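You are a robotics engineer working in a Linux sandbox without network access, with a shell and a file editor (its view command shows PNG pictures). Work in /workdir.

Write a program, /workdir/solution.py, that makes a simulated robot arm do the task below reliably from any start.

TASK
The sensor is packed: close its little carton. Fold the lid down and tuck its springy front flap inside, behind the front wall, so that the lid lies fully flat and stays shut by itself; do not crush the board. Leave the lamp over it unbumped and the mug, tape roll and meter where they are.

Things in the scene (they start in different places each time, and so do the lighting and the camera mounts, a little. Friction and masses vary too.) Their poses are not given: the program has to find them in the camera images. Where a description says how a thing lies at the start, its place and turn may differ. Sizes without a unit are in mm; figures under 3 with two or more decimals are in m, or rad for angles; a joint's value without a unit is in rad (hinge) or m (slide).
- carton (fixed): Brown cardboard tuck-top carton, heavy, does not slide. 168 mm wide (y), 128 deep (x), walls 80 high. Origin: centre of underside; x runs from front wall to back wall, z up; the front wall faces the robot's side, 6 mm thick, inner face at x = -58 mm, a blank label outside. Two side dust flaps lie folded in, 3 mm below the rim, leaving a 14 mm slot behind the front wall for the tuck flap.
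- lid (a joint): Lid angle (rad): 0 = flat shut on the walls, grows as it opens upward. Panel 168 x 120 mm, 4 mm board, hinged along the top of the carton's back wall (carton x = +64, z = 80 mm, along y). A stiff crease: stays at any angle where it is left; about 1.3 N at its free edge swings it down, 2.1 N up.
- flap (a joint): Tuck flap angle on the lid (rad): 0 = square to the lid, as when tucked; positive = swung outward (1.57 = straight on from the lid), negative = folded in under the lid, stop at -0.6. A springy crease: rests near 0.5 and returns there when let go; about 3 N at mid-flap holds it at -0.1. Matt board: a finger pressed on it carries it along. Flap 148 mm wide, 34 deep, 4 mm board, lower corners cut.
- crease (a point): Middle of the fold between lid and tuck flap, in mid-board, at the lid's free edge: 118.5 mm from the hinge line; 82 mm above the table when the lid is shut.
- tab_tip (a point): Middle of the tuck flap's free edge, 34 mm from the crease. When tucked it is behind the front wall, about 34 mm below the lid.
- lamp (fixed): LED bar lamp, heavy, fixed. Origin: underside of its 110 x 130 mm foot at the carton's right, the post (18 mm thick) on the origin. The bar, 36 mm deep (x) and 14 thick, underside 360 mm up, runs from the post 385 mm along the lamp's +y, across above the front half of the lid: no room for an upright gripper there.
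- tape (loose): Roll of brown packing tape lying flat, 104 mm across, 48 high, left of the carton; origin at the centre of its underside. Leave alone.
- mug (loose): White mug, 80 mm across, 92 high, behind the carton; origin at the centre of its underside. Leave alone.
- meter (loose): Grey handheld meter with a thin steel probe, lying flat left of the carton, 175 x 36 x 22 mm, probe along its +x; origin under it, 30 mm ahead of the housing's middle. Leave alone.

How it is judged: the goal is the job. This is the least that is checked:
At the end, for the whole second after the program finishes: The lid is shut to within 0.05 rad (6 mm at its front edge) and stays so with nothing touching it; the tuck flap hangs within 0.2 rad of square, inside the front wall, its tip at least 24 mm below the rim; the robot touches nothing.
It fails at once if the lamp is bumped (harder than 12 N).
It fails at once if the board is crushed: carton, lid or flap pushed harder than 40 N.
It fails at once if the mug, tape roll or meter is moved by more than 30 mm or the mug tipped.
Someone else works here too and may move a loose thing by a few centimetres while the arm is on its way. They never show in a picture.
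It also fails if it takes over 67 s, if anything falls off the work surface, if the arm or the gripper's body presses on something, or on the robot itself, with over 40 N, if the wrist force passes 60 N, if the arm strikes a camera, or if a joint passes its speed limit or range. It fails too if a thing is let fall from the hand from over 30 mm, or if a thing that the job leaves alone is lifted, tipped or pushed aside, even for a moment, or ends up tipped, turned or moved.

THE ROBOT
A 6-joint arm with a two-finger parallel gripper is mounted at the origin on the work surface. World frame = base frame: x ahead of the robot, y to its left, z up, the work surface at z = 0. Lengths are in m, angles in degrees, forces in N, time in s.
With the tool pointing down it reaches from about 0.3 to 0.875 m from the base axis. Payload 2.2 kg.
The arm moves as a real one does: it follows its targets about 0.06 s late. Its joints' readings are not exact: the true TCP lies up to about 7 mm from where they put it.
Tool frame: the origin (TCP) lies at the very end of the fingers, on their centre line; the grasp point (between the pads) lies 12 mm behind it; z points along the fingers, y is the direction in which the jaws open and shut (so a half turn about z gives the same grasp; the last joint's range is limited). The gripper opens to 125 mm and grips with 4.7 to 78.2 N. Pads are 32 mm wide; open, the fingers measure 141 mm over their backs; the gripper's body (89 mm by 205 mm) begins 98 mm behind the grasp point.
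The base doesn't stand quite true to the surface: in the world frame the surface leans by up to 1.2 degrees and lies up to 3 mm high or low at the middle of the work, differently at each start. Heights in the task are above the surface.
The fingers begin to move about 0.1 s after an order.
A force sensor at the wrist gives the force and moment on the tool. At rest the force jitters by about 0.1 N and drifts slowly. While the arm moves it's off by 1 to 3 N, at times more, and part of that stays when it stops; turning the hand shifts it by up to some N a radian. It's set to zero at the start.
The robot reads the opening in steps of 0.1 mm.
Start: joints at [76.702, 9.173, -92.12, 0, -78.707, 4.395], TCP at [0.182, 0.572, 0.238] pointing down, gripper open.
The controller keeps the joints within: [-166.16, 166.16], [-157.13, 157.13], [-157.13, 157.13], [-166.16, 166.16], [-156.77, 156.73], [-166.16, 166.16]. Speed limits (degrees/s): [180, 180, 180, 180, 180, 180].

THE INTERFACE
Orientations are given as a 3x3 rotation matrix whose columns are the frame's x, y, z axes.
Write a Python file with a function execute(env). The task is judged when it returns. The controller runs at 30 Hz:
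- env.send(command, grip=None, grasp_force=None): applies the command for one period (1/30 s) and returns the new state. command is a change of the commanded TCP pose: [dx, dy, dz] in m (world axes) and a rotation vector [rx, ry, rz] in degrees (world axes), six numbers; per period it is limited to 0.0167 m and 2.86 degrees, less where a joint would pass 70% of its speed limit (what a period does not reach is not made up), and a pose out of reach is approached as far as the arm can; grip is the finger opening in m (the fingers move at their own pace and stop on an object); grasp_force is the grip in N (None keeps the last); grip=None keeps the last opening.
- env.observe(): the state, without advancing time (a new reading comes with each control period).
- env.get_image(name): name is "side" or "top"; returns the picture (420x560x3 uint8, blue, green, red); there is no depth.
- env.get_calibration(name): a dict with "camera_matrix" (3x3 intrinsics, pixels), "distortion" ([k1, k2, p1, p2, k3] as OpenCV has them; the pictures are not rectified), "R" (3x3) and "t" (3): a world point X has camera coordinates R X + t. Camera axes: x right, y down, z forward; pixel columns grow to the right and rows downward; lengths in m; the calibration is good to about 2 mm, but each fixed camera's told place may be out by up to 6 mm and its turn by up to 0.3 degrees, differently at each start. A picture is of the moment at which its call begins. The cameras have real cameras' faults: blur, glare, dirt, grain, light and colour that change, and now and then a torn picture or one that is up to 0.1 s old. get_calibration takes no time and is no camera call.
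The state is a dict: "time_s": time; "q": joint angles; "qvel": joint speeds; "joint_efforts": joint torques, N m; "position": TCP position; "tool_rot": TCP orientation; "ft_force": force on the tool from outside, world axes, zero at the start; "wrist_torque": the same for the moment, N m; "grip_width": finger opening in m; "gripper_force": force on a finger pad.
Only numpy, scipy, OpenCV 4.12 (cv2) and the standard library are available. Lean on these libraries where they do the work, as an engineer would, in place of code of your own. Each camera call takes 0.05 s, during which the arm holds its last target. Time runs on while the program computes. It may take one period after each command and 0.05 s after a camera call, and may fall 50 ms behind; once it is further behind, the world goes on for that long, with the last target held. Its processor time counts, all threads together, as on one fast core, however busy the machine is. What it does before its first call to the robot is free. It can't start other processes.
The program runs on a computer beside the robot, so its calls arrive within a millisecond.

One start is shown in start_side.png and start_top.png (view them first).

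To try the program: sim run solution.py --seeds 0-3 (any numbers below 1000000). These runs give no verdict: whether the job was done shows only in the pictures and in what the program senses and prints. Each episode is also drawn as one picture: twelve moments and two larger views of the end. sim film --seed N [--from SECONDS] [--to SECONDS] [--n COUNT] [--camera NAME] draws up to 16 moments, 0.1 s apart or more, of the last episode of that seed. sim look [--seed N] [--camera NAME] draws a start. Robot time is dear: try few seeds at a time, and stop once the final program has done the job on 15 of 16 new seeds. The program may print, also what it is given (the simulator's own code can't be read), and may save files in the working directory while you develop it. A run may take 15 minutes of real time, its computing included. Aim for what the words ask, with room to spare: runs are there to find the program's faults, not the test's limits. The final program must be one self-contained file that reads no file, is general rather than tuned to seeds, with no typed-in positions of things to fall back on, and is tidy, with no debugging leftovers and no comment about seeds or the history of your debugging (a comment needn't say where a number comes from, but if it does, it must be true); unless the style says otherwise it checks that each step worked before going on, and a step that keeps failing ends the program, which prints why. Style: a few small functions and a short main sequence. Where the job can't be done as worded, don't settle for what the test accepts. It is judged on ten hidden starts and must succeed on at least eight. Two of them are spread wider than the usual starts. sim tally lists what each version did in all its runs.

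View /workdir/start_side.png

View /workdir/start_top.png

```bash
cd /workdir; ls -la; sim --help; nproc; python3 -c "import matplotlib; print('mpl')"
```

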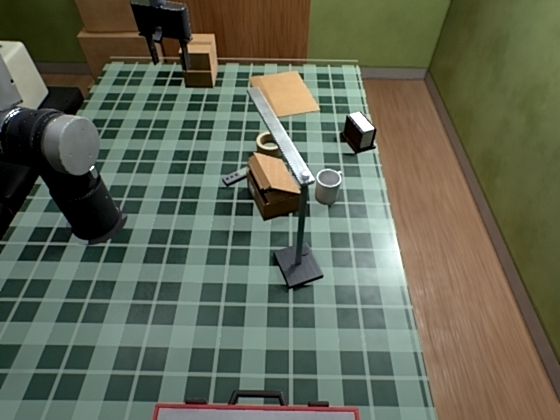

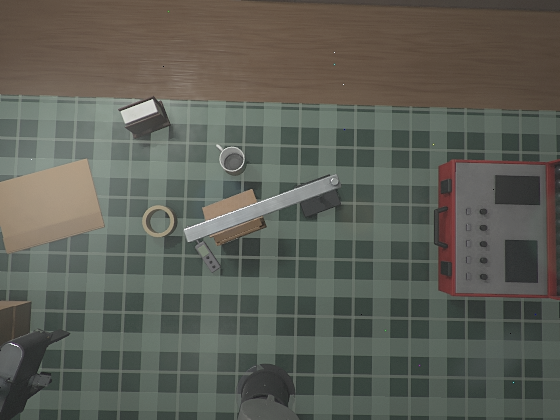

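```text
total 584
drwxr-xr-x  3 agent agent   4096 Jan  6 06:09 .
drwxr-xr-x 23 root  root    4096 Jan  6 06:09 ..
drwxr-xr-x  2 agent agent   4096 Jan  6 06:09 pics
-rw-r--r--  1 agent agent 317397 Jan  1  1970 start_side.png
-rw-r--r--  1 agent agent 264791 Jan  1  1970 start_top.png
usage: sim [-h] {run,look,film,tally} ...

positional arguments:
  {run,look,film,tally}

options:
  -h, --help            show this help message and exit
4
Traceback (most recent call last):
  File "<string>", line 1, in <module>
    import matplotlib; print('mpl')
    ^^^^^^^^^^^^^^^^^
ModuleNotFoundError: No module named 'matplotlib'
```

```bash
cd /workdir; for c in run look film tally; do sim $c --help; done; ls -la pics; sim look --seed 1; python3 -c "import cv2,scipy,numpy; print(cv2.__version__, scipy.__version__, numpy.__version__)"; python3 -V
```

```bash
cd /workdir; python3 -c "
import cv2,numpy as np
a=cv2.imread('start_side.png')[120:260,200:360];b=cv2.imread('start_top.png')[140:280,160:320]
cv2.imwrite('z.png',np.hstack([cv2.resize(x,None,fx=5,fy=5,interpolation=cv2.INTER_CUBIC) for x in (a,b)]))"
```

View /workdir/z.png

```text
usage: sim run [-h] [--seeds SEEDS] [--film] program

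positional arguments:
  program

options:
  -h, --help     show this help message and exit
  --seeds SEEDS
  --film
usage: sim look [-h] [--seed SEED] [--camera CAMERA]

options:
  -h, --help       show this help message and exit
  --seed SEED
  --camera CAMERA
usage: sim film [-h] [--seed SEED] [--from START] [--to STOP] [--n N]
                [--camera CAMERA]

options:
  -h, --help       show this help message and exit
  --seed SEED
  --from START
  --to STOP
  --n N
  --camera CAMERA
usage: sim tally [-h] [program]

positional arguments:
  program

options:
  -h, --help  show this help message and exit
total 8
drwxr-xr-x 2 agent agent 4096 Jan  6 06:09 .
drwxr-xr-x 3 agent agent 4096 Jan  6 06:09 ..
picture: /workdir/pics/look_1.png
4.12.0 1.16.1 2.3.5
Python 3.13.15
```

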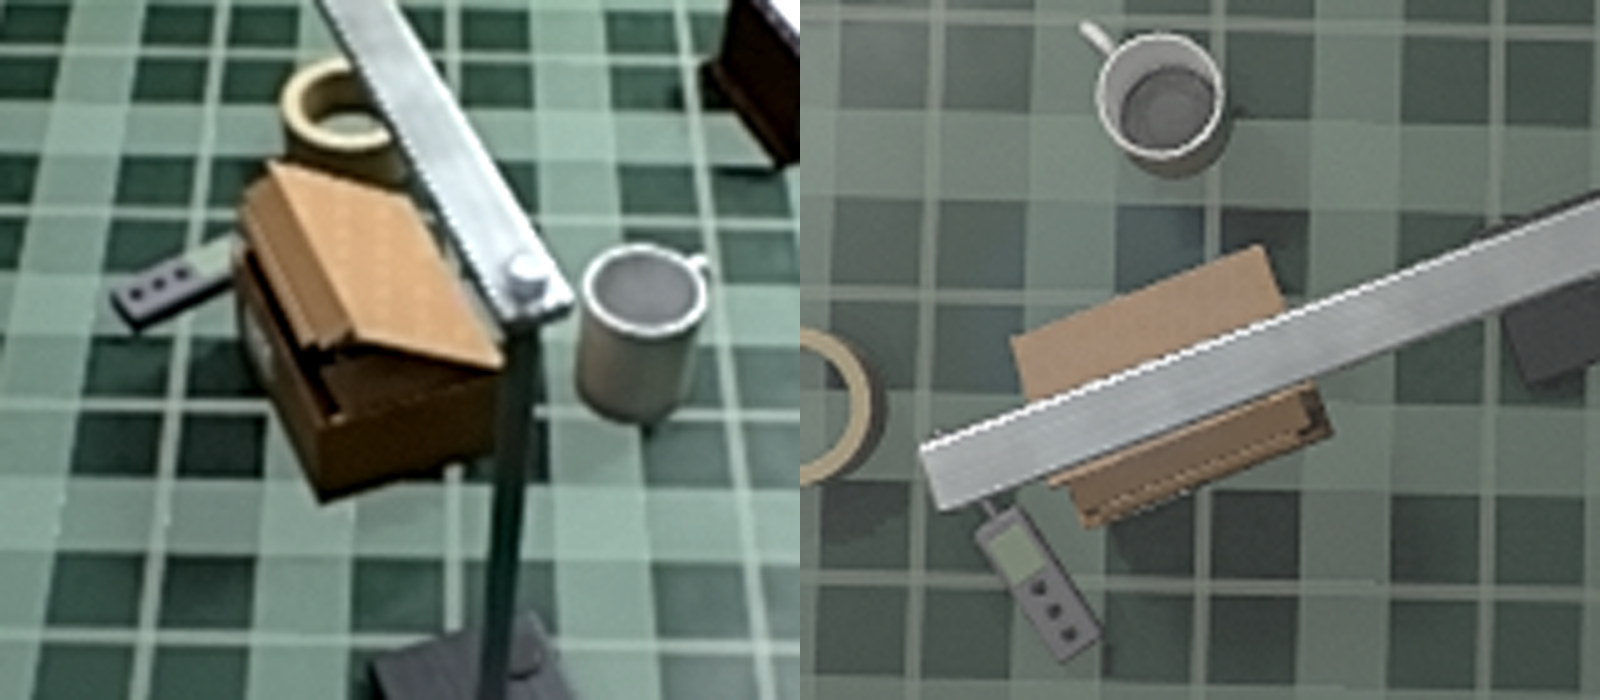

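```bash
cd /workdir; for s in 2 3 4 5 6 7 8 9 10 11 12; do sim look --seed $s; done; sim look --seed 1 --camera foo; python3 -c "
import cv2
print(cv2.imread('pics/look_1.png').shape)"
```

View /workdir/pics/look_1.png

```text
picture: /workdir/pics/look_2.png
picture: /workdir/pics/look_3.png
picture: /workdir/pics/look_4.png
picture: /workdir/pics/look_5.png
picture: /workdir/pics/look_6.png
picture: /workdir/pics/look_7.png
picture: /workdir/pics/look_8.png
picture: /workdir/pics/look_9.png
picture: /workdir/pics/look_10.png
picture: /workdir/pics/look_11.png
picture: /workdir/pics/look_12.png
(420, 560, 3)
refused: cameras: side, top
```

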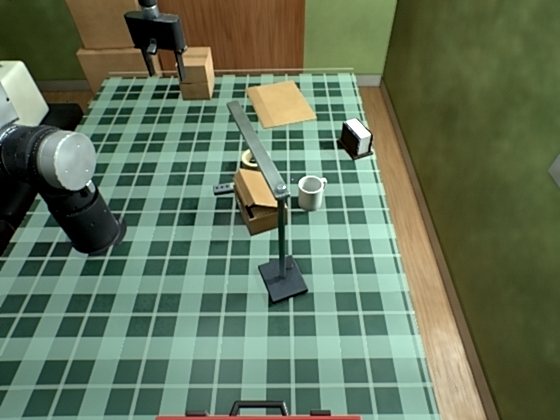

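```bash
cd /workdir; mkdir -p data; cat > cap.py <<'E'
import numpy as np, pickle, os, time
def execute(env):
    d={n:[env.get_image(n) for _ in range(5)] for n in ("side","top")}
    d['cal']={n:env.get_calibration(n) for n in ("side","top")}
    d['state']=env.observe()
    k='%.5f'%np.array(d['cal']['top']['t'])[0]
    pickle.dump(d,open('/workdir/data/c_%s.pkl'%k,'wb'))
    print(k)
    print(d['cal'],d['state'])
E
time sim run cap.py --seeds 0-1; ls data pics
python3 -c "
import cv2,numpy as np
I=[cv2.resize(cv2.imread('pics/look_%d.png'%s)[70:320,170:400],None,fx=1.8,fy=1.8) for s in range(1,13)]
cv2.imwrite('z.png',np.vstack([np.hstack(I[i:i+4]) for i in (0,4,8)]))"
```

View /workdir/z.png

```text
seed 0: ran (1.8 s)
  peaks (forces smoothed over 0.04 s; joint_speed as a share of its limit): {'wrist_N': 0.15, 'joint_speed': 0.0}
  printed:
    -0.01957
    {'side': {'camera_matrix': array([[383.55333333,   0.        , 279.5       ],
           [  0.        , 383.55333333, 209.5       ],
           [  0.        ,   0.        ,   1.        ]]), 'distortion': array([-0.05,  0.06,  0.  ,  0.  ,  0.  ]), 'R': array([[ 0.99967817,  0.02487734,  0.00496648],
           [ 0.021658  , -0.73501507, -0.67770478],
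           [-0.01320905,  0.67759425, -0.73531732]]), 't': array([-0.60808439,  0.05064851,  1.24810908])}, 'top': {'camera_matrix': array([[398.3,   0. , 279.5],
           [  0. , 398.3, 209.5],
           [  0. ,   0. ,   1. ]]), 'distortion': array([-0.,  0.,  0.,  0.,  0.]), 'R': array([[-0.00735764, -0.99993102, -0.0091553 ],
           [-0.99775833,  0.00795003, -0.06644632],
           [ 0.06651452,  0.00864589, -0.997748  ]]), 't': array([-0.01956895,  0.61460364,  1.29278708])}} {'time_s': 0.5, 'q': array([ 76.70295411,   9.54272572, -92.12049975,   0.1420696 ,
           -78.7079372 ,   4.39452384]), 'qvel': array([ 0.01477856,  0.03971175, -0.02498579, -0.03920106, -0.10035582,
            0.02814935]), 'joint_efforts': array([-1.84836846e-02, -4.02724435e+01,  3.38788100e+01, -1.86692403e+00,
            3.30534556e-03, -4.94054508e-04]), 'position': array([0.18122288, 0.57118054, 0.23447791]), 'tool_rot': array([[ 0.30435011,  0.95255244, -0.00385618],
           [ 0.95253706, -0.30436845, -0.00574444],
           [-0.00664558, -0.00192483, -0.99997607]]), 'ft_force': array([ 0.01982138, -0.09323978,  0.03432358]), 'wrist_torque': array([ 0.00238266,  0.00154848, -0.01394114]), 'gripper_force': 0.0, 'grip_width': 0.12500799999999998}
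seed 1: ran (1.8 s)
  peaks (forces smoothed over 0.04 s; joint_speed as a share of its limit): {'wrist_N': 0.16, 'joint_speed': 0.0}
  printed:
    0.00335
    {'side': {'camera_matrix': array([[383.55333333,   0.        , 279.5       ],
           [  0.        , 383.55333333, 209.5       ],
           [  0.        ,   0.        ,   1.        ]]), 'distortion': array([-0.05,  0.06,  0.  ,  0.  ,  0.  ]), 'R': array([[ 0.99934655, -0.00136495, -0.03611927],
           [-0.02486959, -0.75111188, -0.65970634],
           [-0.02622914,  0.66017353, -0.75065501]]), 't': array([-0.60406617,  0.08322753,  1.25567943])}, 'top': {'camera_matrix': array([[398.3,   0. , 279.5],
           [  0. , 398.3, 209.5],
           [  0. ,   0. ,   1. ]]), 'distortion': array([-0.,  0.,  0.,  0.,  0.]), 'R': array([[-2.01769127e-02, -9.99795891e-01, -1.03325087e-03],
           [-9.98017861e-01,  2.02026249e-02, -5.96003568e-02],
           [ 5.96090662e-02, -1.71348368e-04, -9.98221784e-01]]), 't': array([0.00335451, 0.61108687, 1.31617178])}} {'time_s': 0.5, 'q': array([ 76.71361959,   9.53625217, -92.12047771,   0.14319084,
           -78.73037664,   4.3946372 ]), 'qvel': array([-0.03658123,  0.02157147,  0.03473949, -0.0536562 ,  0.04349436,
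           -0.04323757]), 'joint_efforts': array([-6.98988231e-01, -3.95752162e+01,  3.40437679e+01, -1.89359007e+00,
            4.02357338e-02, -3.70991269e-03]), 'position': array([0.18107644, 0.57107757, 0.23454547]), 'tool_rot': array([[ 0.30417697,  0.9526074 , -0.00393792],
           [ 0.95259038, -0.30419638, -0.00601151],
           [-0.00692451, -0.00192266, -0.99997418]]), 'ft_force': array([0.13104527, 0.01192143, 0.11126035]), 'wrist_torque': array([-0.0005317 ,  0.00428432,  0.01972654]), 'gripper_force': 0.0, 'grip_width': 0.12500799999999998}
2 run
data:
c_-0.01957.pkl
c_0.00335.pkl

pics:
look_1.png
look_10.png
look_11.png
look_12.png
look_2.png
look_3.png
look_4.png
look_5.png
look_6.png
look_7.png
look_8.png
look_9.png

real	0m11.598s
user	0m0.065s
sys	0m0.005s
```

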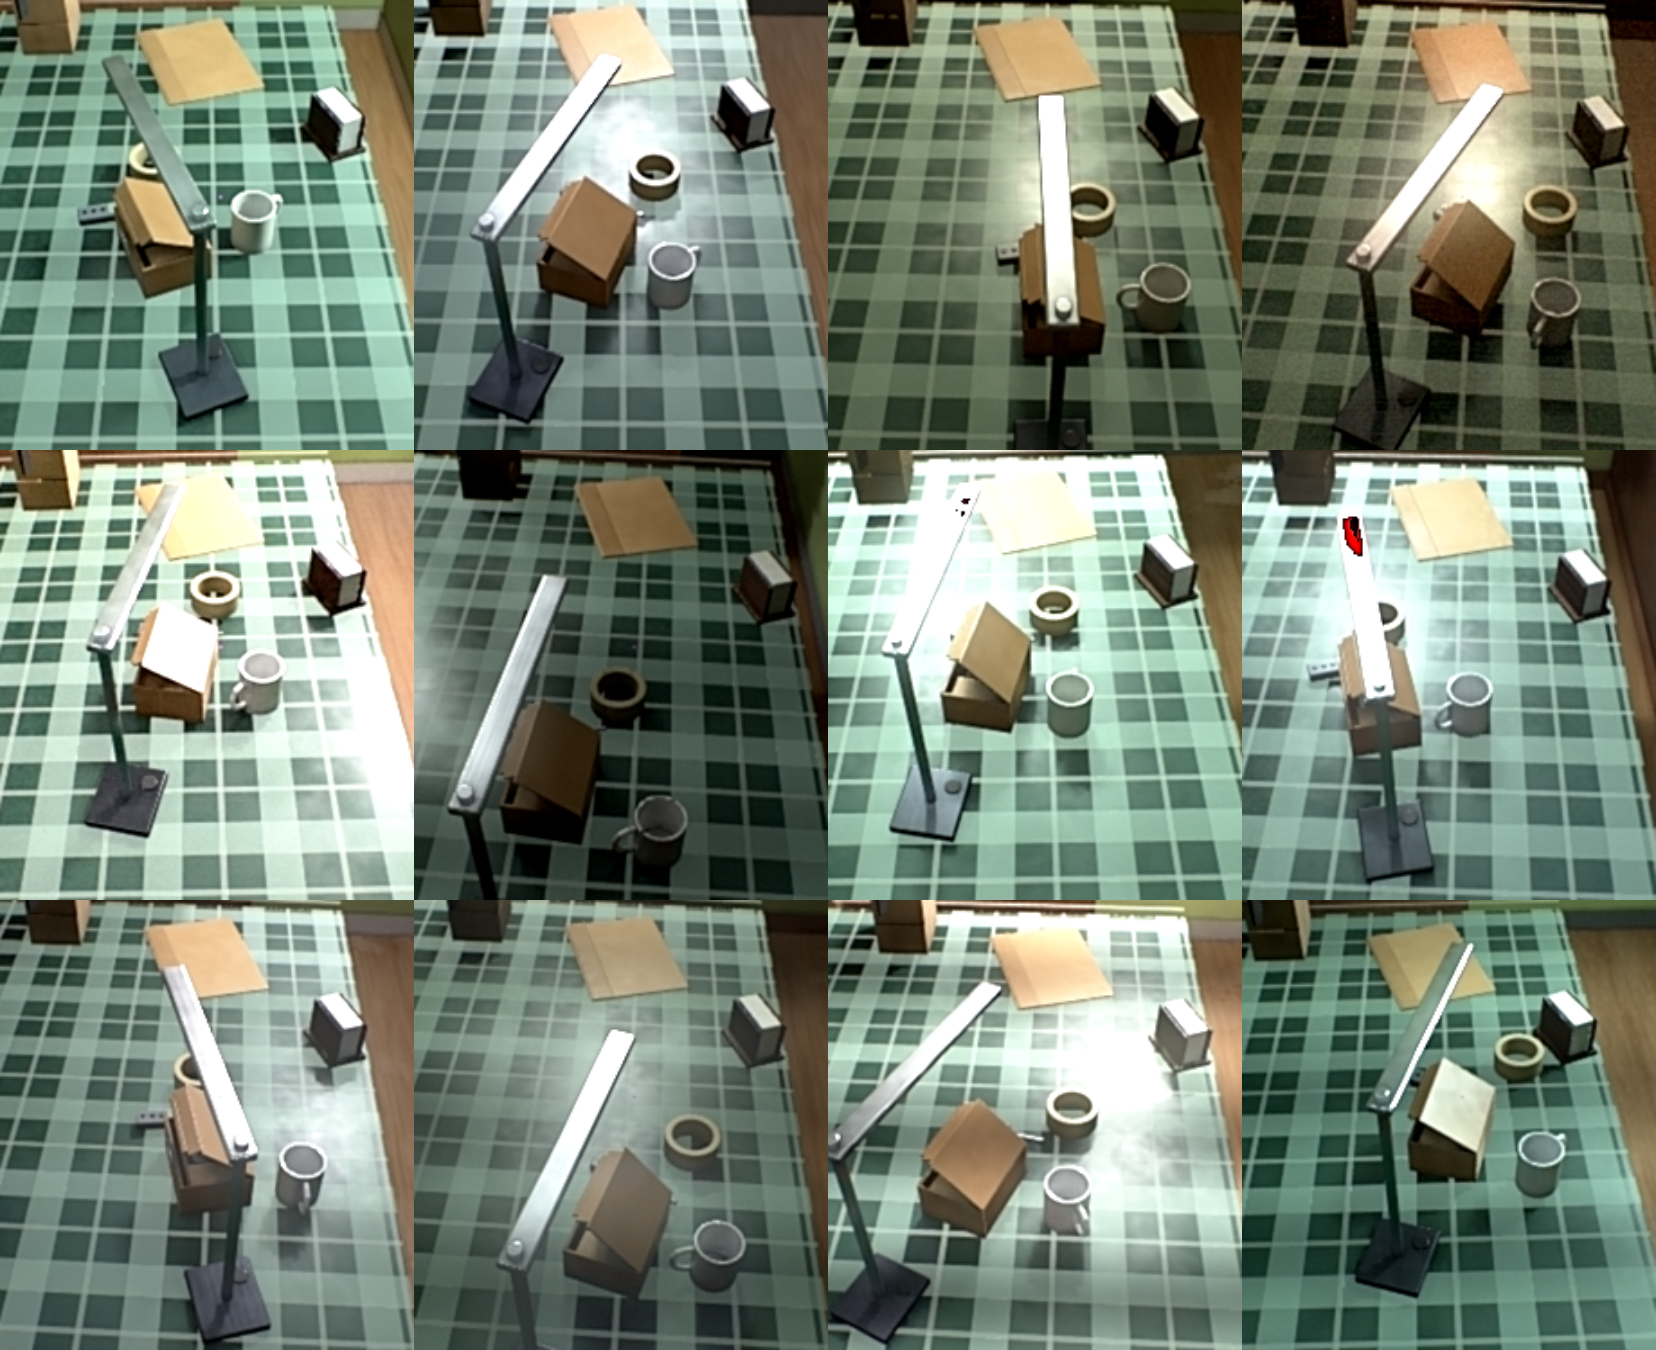

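```bash
cd /workdir; rm data/*; sed -i "/print(d\['cal'\]/d" cap.py; sim run cap.py --seeds 0-23 > cap.log; python3 - <<'E'
import re,os,pickle,cv2,numpy as np
t=open('cap.log').read()
for s,k in re.findall(r'seed (\d+): ran.*?printed:\s+(\S+)',t,re.S):
    os.rename(f'data/c_{k}.pkl',f'data/s{s}.pkl')
I=[cv2.resize(pickle.load(open(f'data/s{s}.pkl','rb'))['top'][0][110:310,160:400],None,fx=1.35,fy=1.35) for s in range(24)]
cv2.imwrite('z.png',np.vstack([np.hstack(I[i:i+6]) for i in range(0,24,6)]))
E
```

View /workdir/z.png

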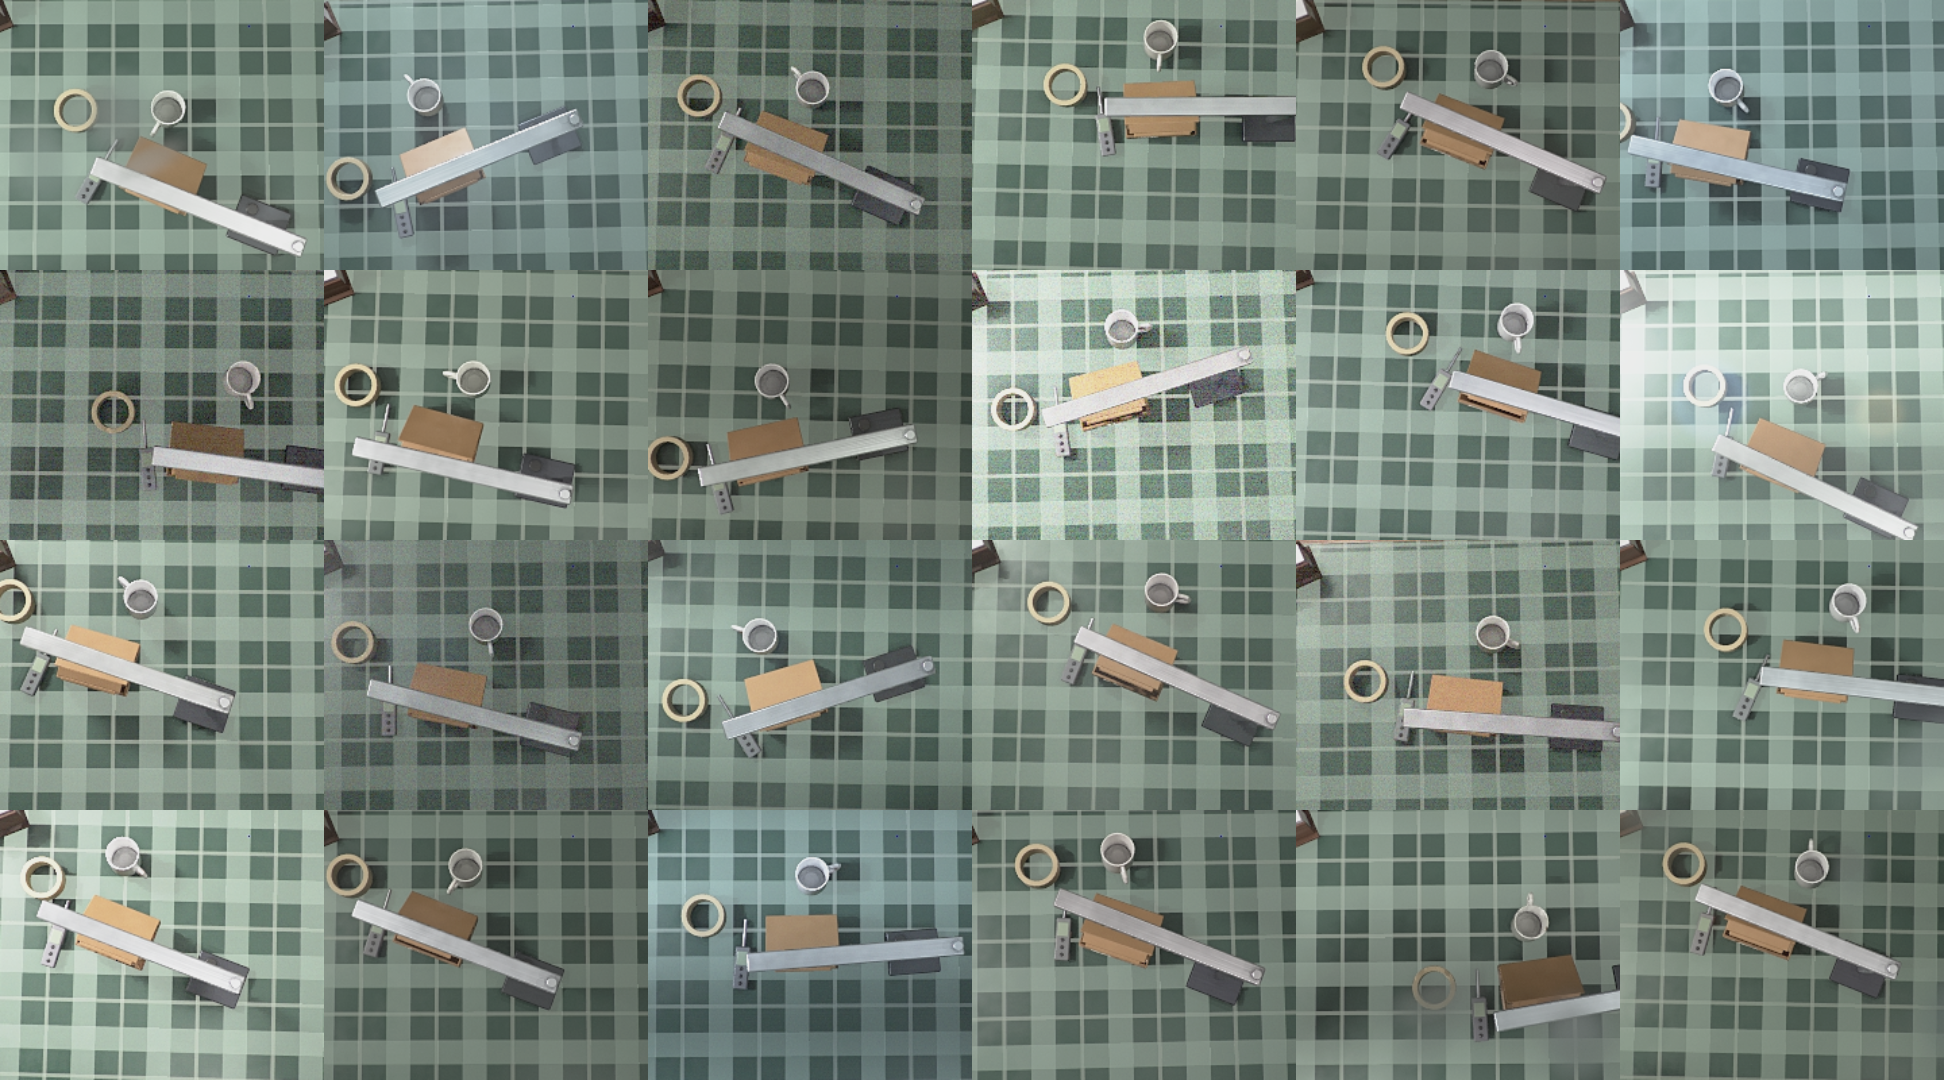

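```bash
cd /workdir; cat > kin.py <<'E'
import numpy as np, pickle
def execute(env):
    L=[]
    for c,n in [([0,0,.004,0,0,0],30),([.006,-.008,0,0,0,-1],30),([0,0,0,0,-1.5,0],30),([0,0,0,0,0,0],15),([-.002,0,0,1.,0,0],25),([0,0,-.002,0,0,1.5],30),([0]*6,15)]:
        for i in range(n): L.append(env.send(np.array(c,float),grip=0.03))
    pickle.dump((L,env.get_image('side'),env.get_image('top'),env.get_calibration('side'),env.get_calibration('top')),open('/workdir/data/kin.pkl','wb'))
E
sim run kin.py --seeds 0 --film; cat > fitkin.py <<'E'
import numpy as np,pickle
from scipy.spatial.transform import Rotation as Ro
from scipy.optimize import least_squares
np.set_printoptions(precision=4,suppress=True,linewidth=150)
L=pickle.load(open('data/kin.pkl','rb'))[0]
Q=np.radians([s['q'] for s in L]);P=np.array([s['position'] for s in L]);R=np.array([s['tool_rot'] for s in L])
print(np.degrees(Q[::15])); print(np.array([s['ft_force'] for s in L])[::8])
import itertools
for sg in itertools.product([1,-1],repeat=5):
    sg=(1,)+sg
    M=Ro.identity(len(Q)); Ms=[]
    for i,a in enumerate('zyyzyz'):
        M=M*Ro.from_euler(a,sg[i]*Q[:,i]); Ms.append(M.as_matrix())
    T=M.inv()*Ro.from_matrix(R)
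    e=(T*T[0].inv()).magnitude().max()
    if e<.02:
        print(sg,e,T[0].as_matrix())
        A=np.concatenate([np.tile(np.eye(3)[:,2:],(len(Q),1,1)),Ms[0][:,:,:2],Ms[1][:,:,[0,2]],Ms[2][:,:,[0,2]],Ms[3][:,:,:2],Ms[4][:,:,[0,2]],Ms[5][:,:,:2]],2).reshape(-1,13)
        x=np.linalg.lstsq(A,P.ravel(),rcond=None)[0];print(x,abs(A@x-P.ravel()).max())
E
python3 fitkin.py
```

```text
seed 0: ran (7.23 s)
  peaks (forces smoothed over 0.04 s; joint_speed as a share of its limit): {'wrist_N': 10.16, 'joint_speed': 0.7}
seed 0 drawn, picture: /workdir/pics/film_27_0.png
1 run
[[  76.7041    9.5429  -92.1226    0.1433  -78.7097    4.3943]
 [  76.704     8.0092  -87.3163    0.0212  -84.6712    4.3947]
 [  76.6992    7.6599  -81.3702    0.0054  -90.9506    4.3945]
 [  64.6893   -2.4313  -91.2285   -0.0468  -91.0599    6.5468]
 [  48.7603   -7.9524  -96.3422   -0.0746  -91.275     5.7335]
 [  62.5866  -22.0581 -112.6816  -19.1998  -79.5932   22.4489]
 [  79.4739  -30.3522 -129.3596  -44.4853  -75.9702   46.7934]
 [  80.2386  -30.1162 -130.1855  -45.8892  -76.0196   48.206 ]
 [  83.6141  -43.6153 -138.5726  -45.9996  -72.1584   57.2729]
 [  84.0696  -61.1921 -148.4049  -43.4759  -65.7047   54.4615]
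 [  56.3563  -72.3959 -151.2266   -5.9429  -51.7125   -1.5544]
 [  31.8188  -63.7532 -146.5524   27.7925  -55.3054  -46.5738]]
[[ 0.2412 -0.043  -0.2107]
 [ 0.0207  0.2257  0.8165]
 [ 0.0926  0.4603 -0.8651]
 [-0.5347 -0.2576 -0.0648]
 [-5.082   7.3081  0.9611]
 [-0.0517  1.3875 -0.5249]
 [ 0.3909  0.0738  0.8077]
 [ 0.7264 -0.1901 -0.025 ]
 [-2.7845  2.4816 -0.9622]
 [ 0.6512 -0.0697 -0.0924]
 [ 0.4492  0.1407  0.0391]
 [ 0.5736 -0.2005  0.9183]
 [ 0.6282  0.1749  1.4051]
 [ 0.3488 -0.0938  0.2492]
 [ 0.4341 -0.3215  0.8021]
 [ 0.2208 -0.0755  0.9793]
 [ 0.6869 -0.5031  0.9622]
 [ 0.5221 -0.085   0.4173]
 [ 0.13   -0.3265  0.4568]
 [-0.3506 -0.0674  0.6115]
 [-2.6728  2.1872  1.1356]
 [-0.8338  0.4643  0.3296]]
(1, 1, -1, 1, -1, 1) 7.85113061488151e-16 [[-1. -0.  0.]
 [ 0. -1. -0.]
 [ 0. -0.  1.]]
[ 0.3396 -0.      0.0159  0.      0.4041  0.      0.5444  0.     -0.0618  0.      0.3934  0.      0.    ] 1.2212453270876722e-15
```

View /workdir/pics/film_27_0.png

```bash
cd /workdir; python3 - <<'E'
import pickle,cv2,numpy as np
def crop(d,n):
    im=np.median(d[n],0).astype(np.uint8);return im
T=[]
for s,(a,b) in {7:((215,135),(205,185)),11:((205,150),(215,180)),3:((250,150),(240,145)),1:((205,140),(205,180))}.items():
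    d=pickle.load(open(f'data/s{s}.pkl','rb'))
    T.append(np.vstack([cv2.resize(crop(d,n)[p[1]:p[1]+100,p[0]:p[0]+90],None,fx=5,fy=5,interpolation=cv2.INTER_CUBIC) for n,p in (('side',a),('top',b))]))
cv2.imwrite('z.png',np.hstack(T))
E
```

View /workdir/z.png

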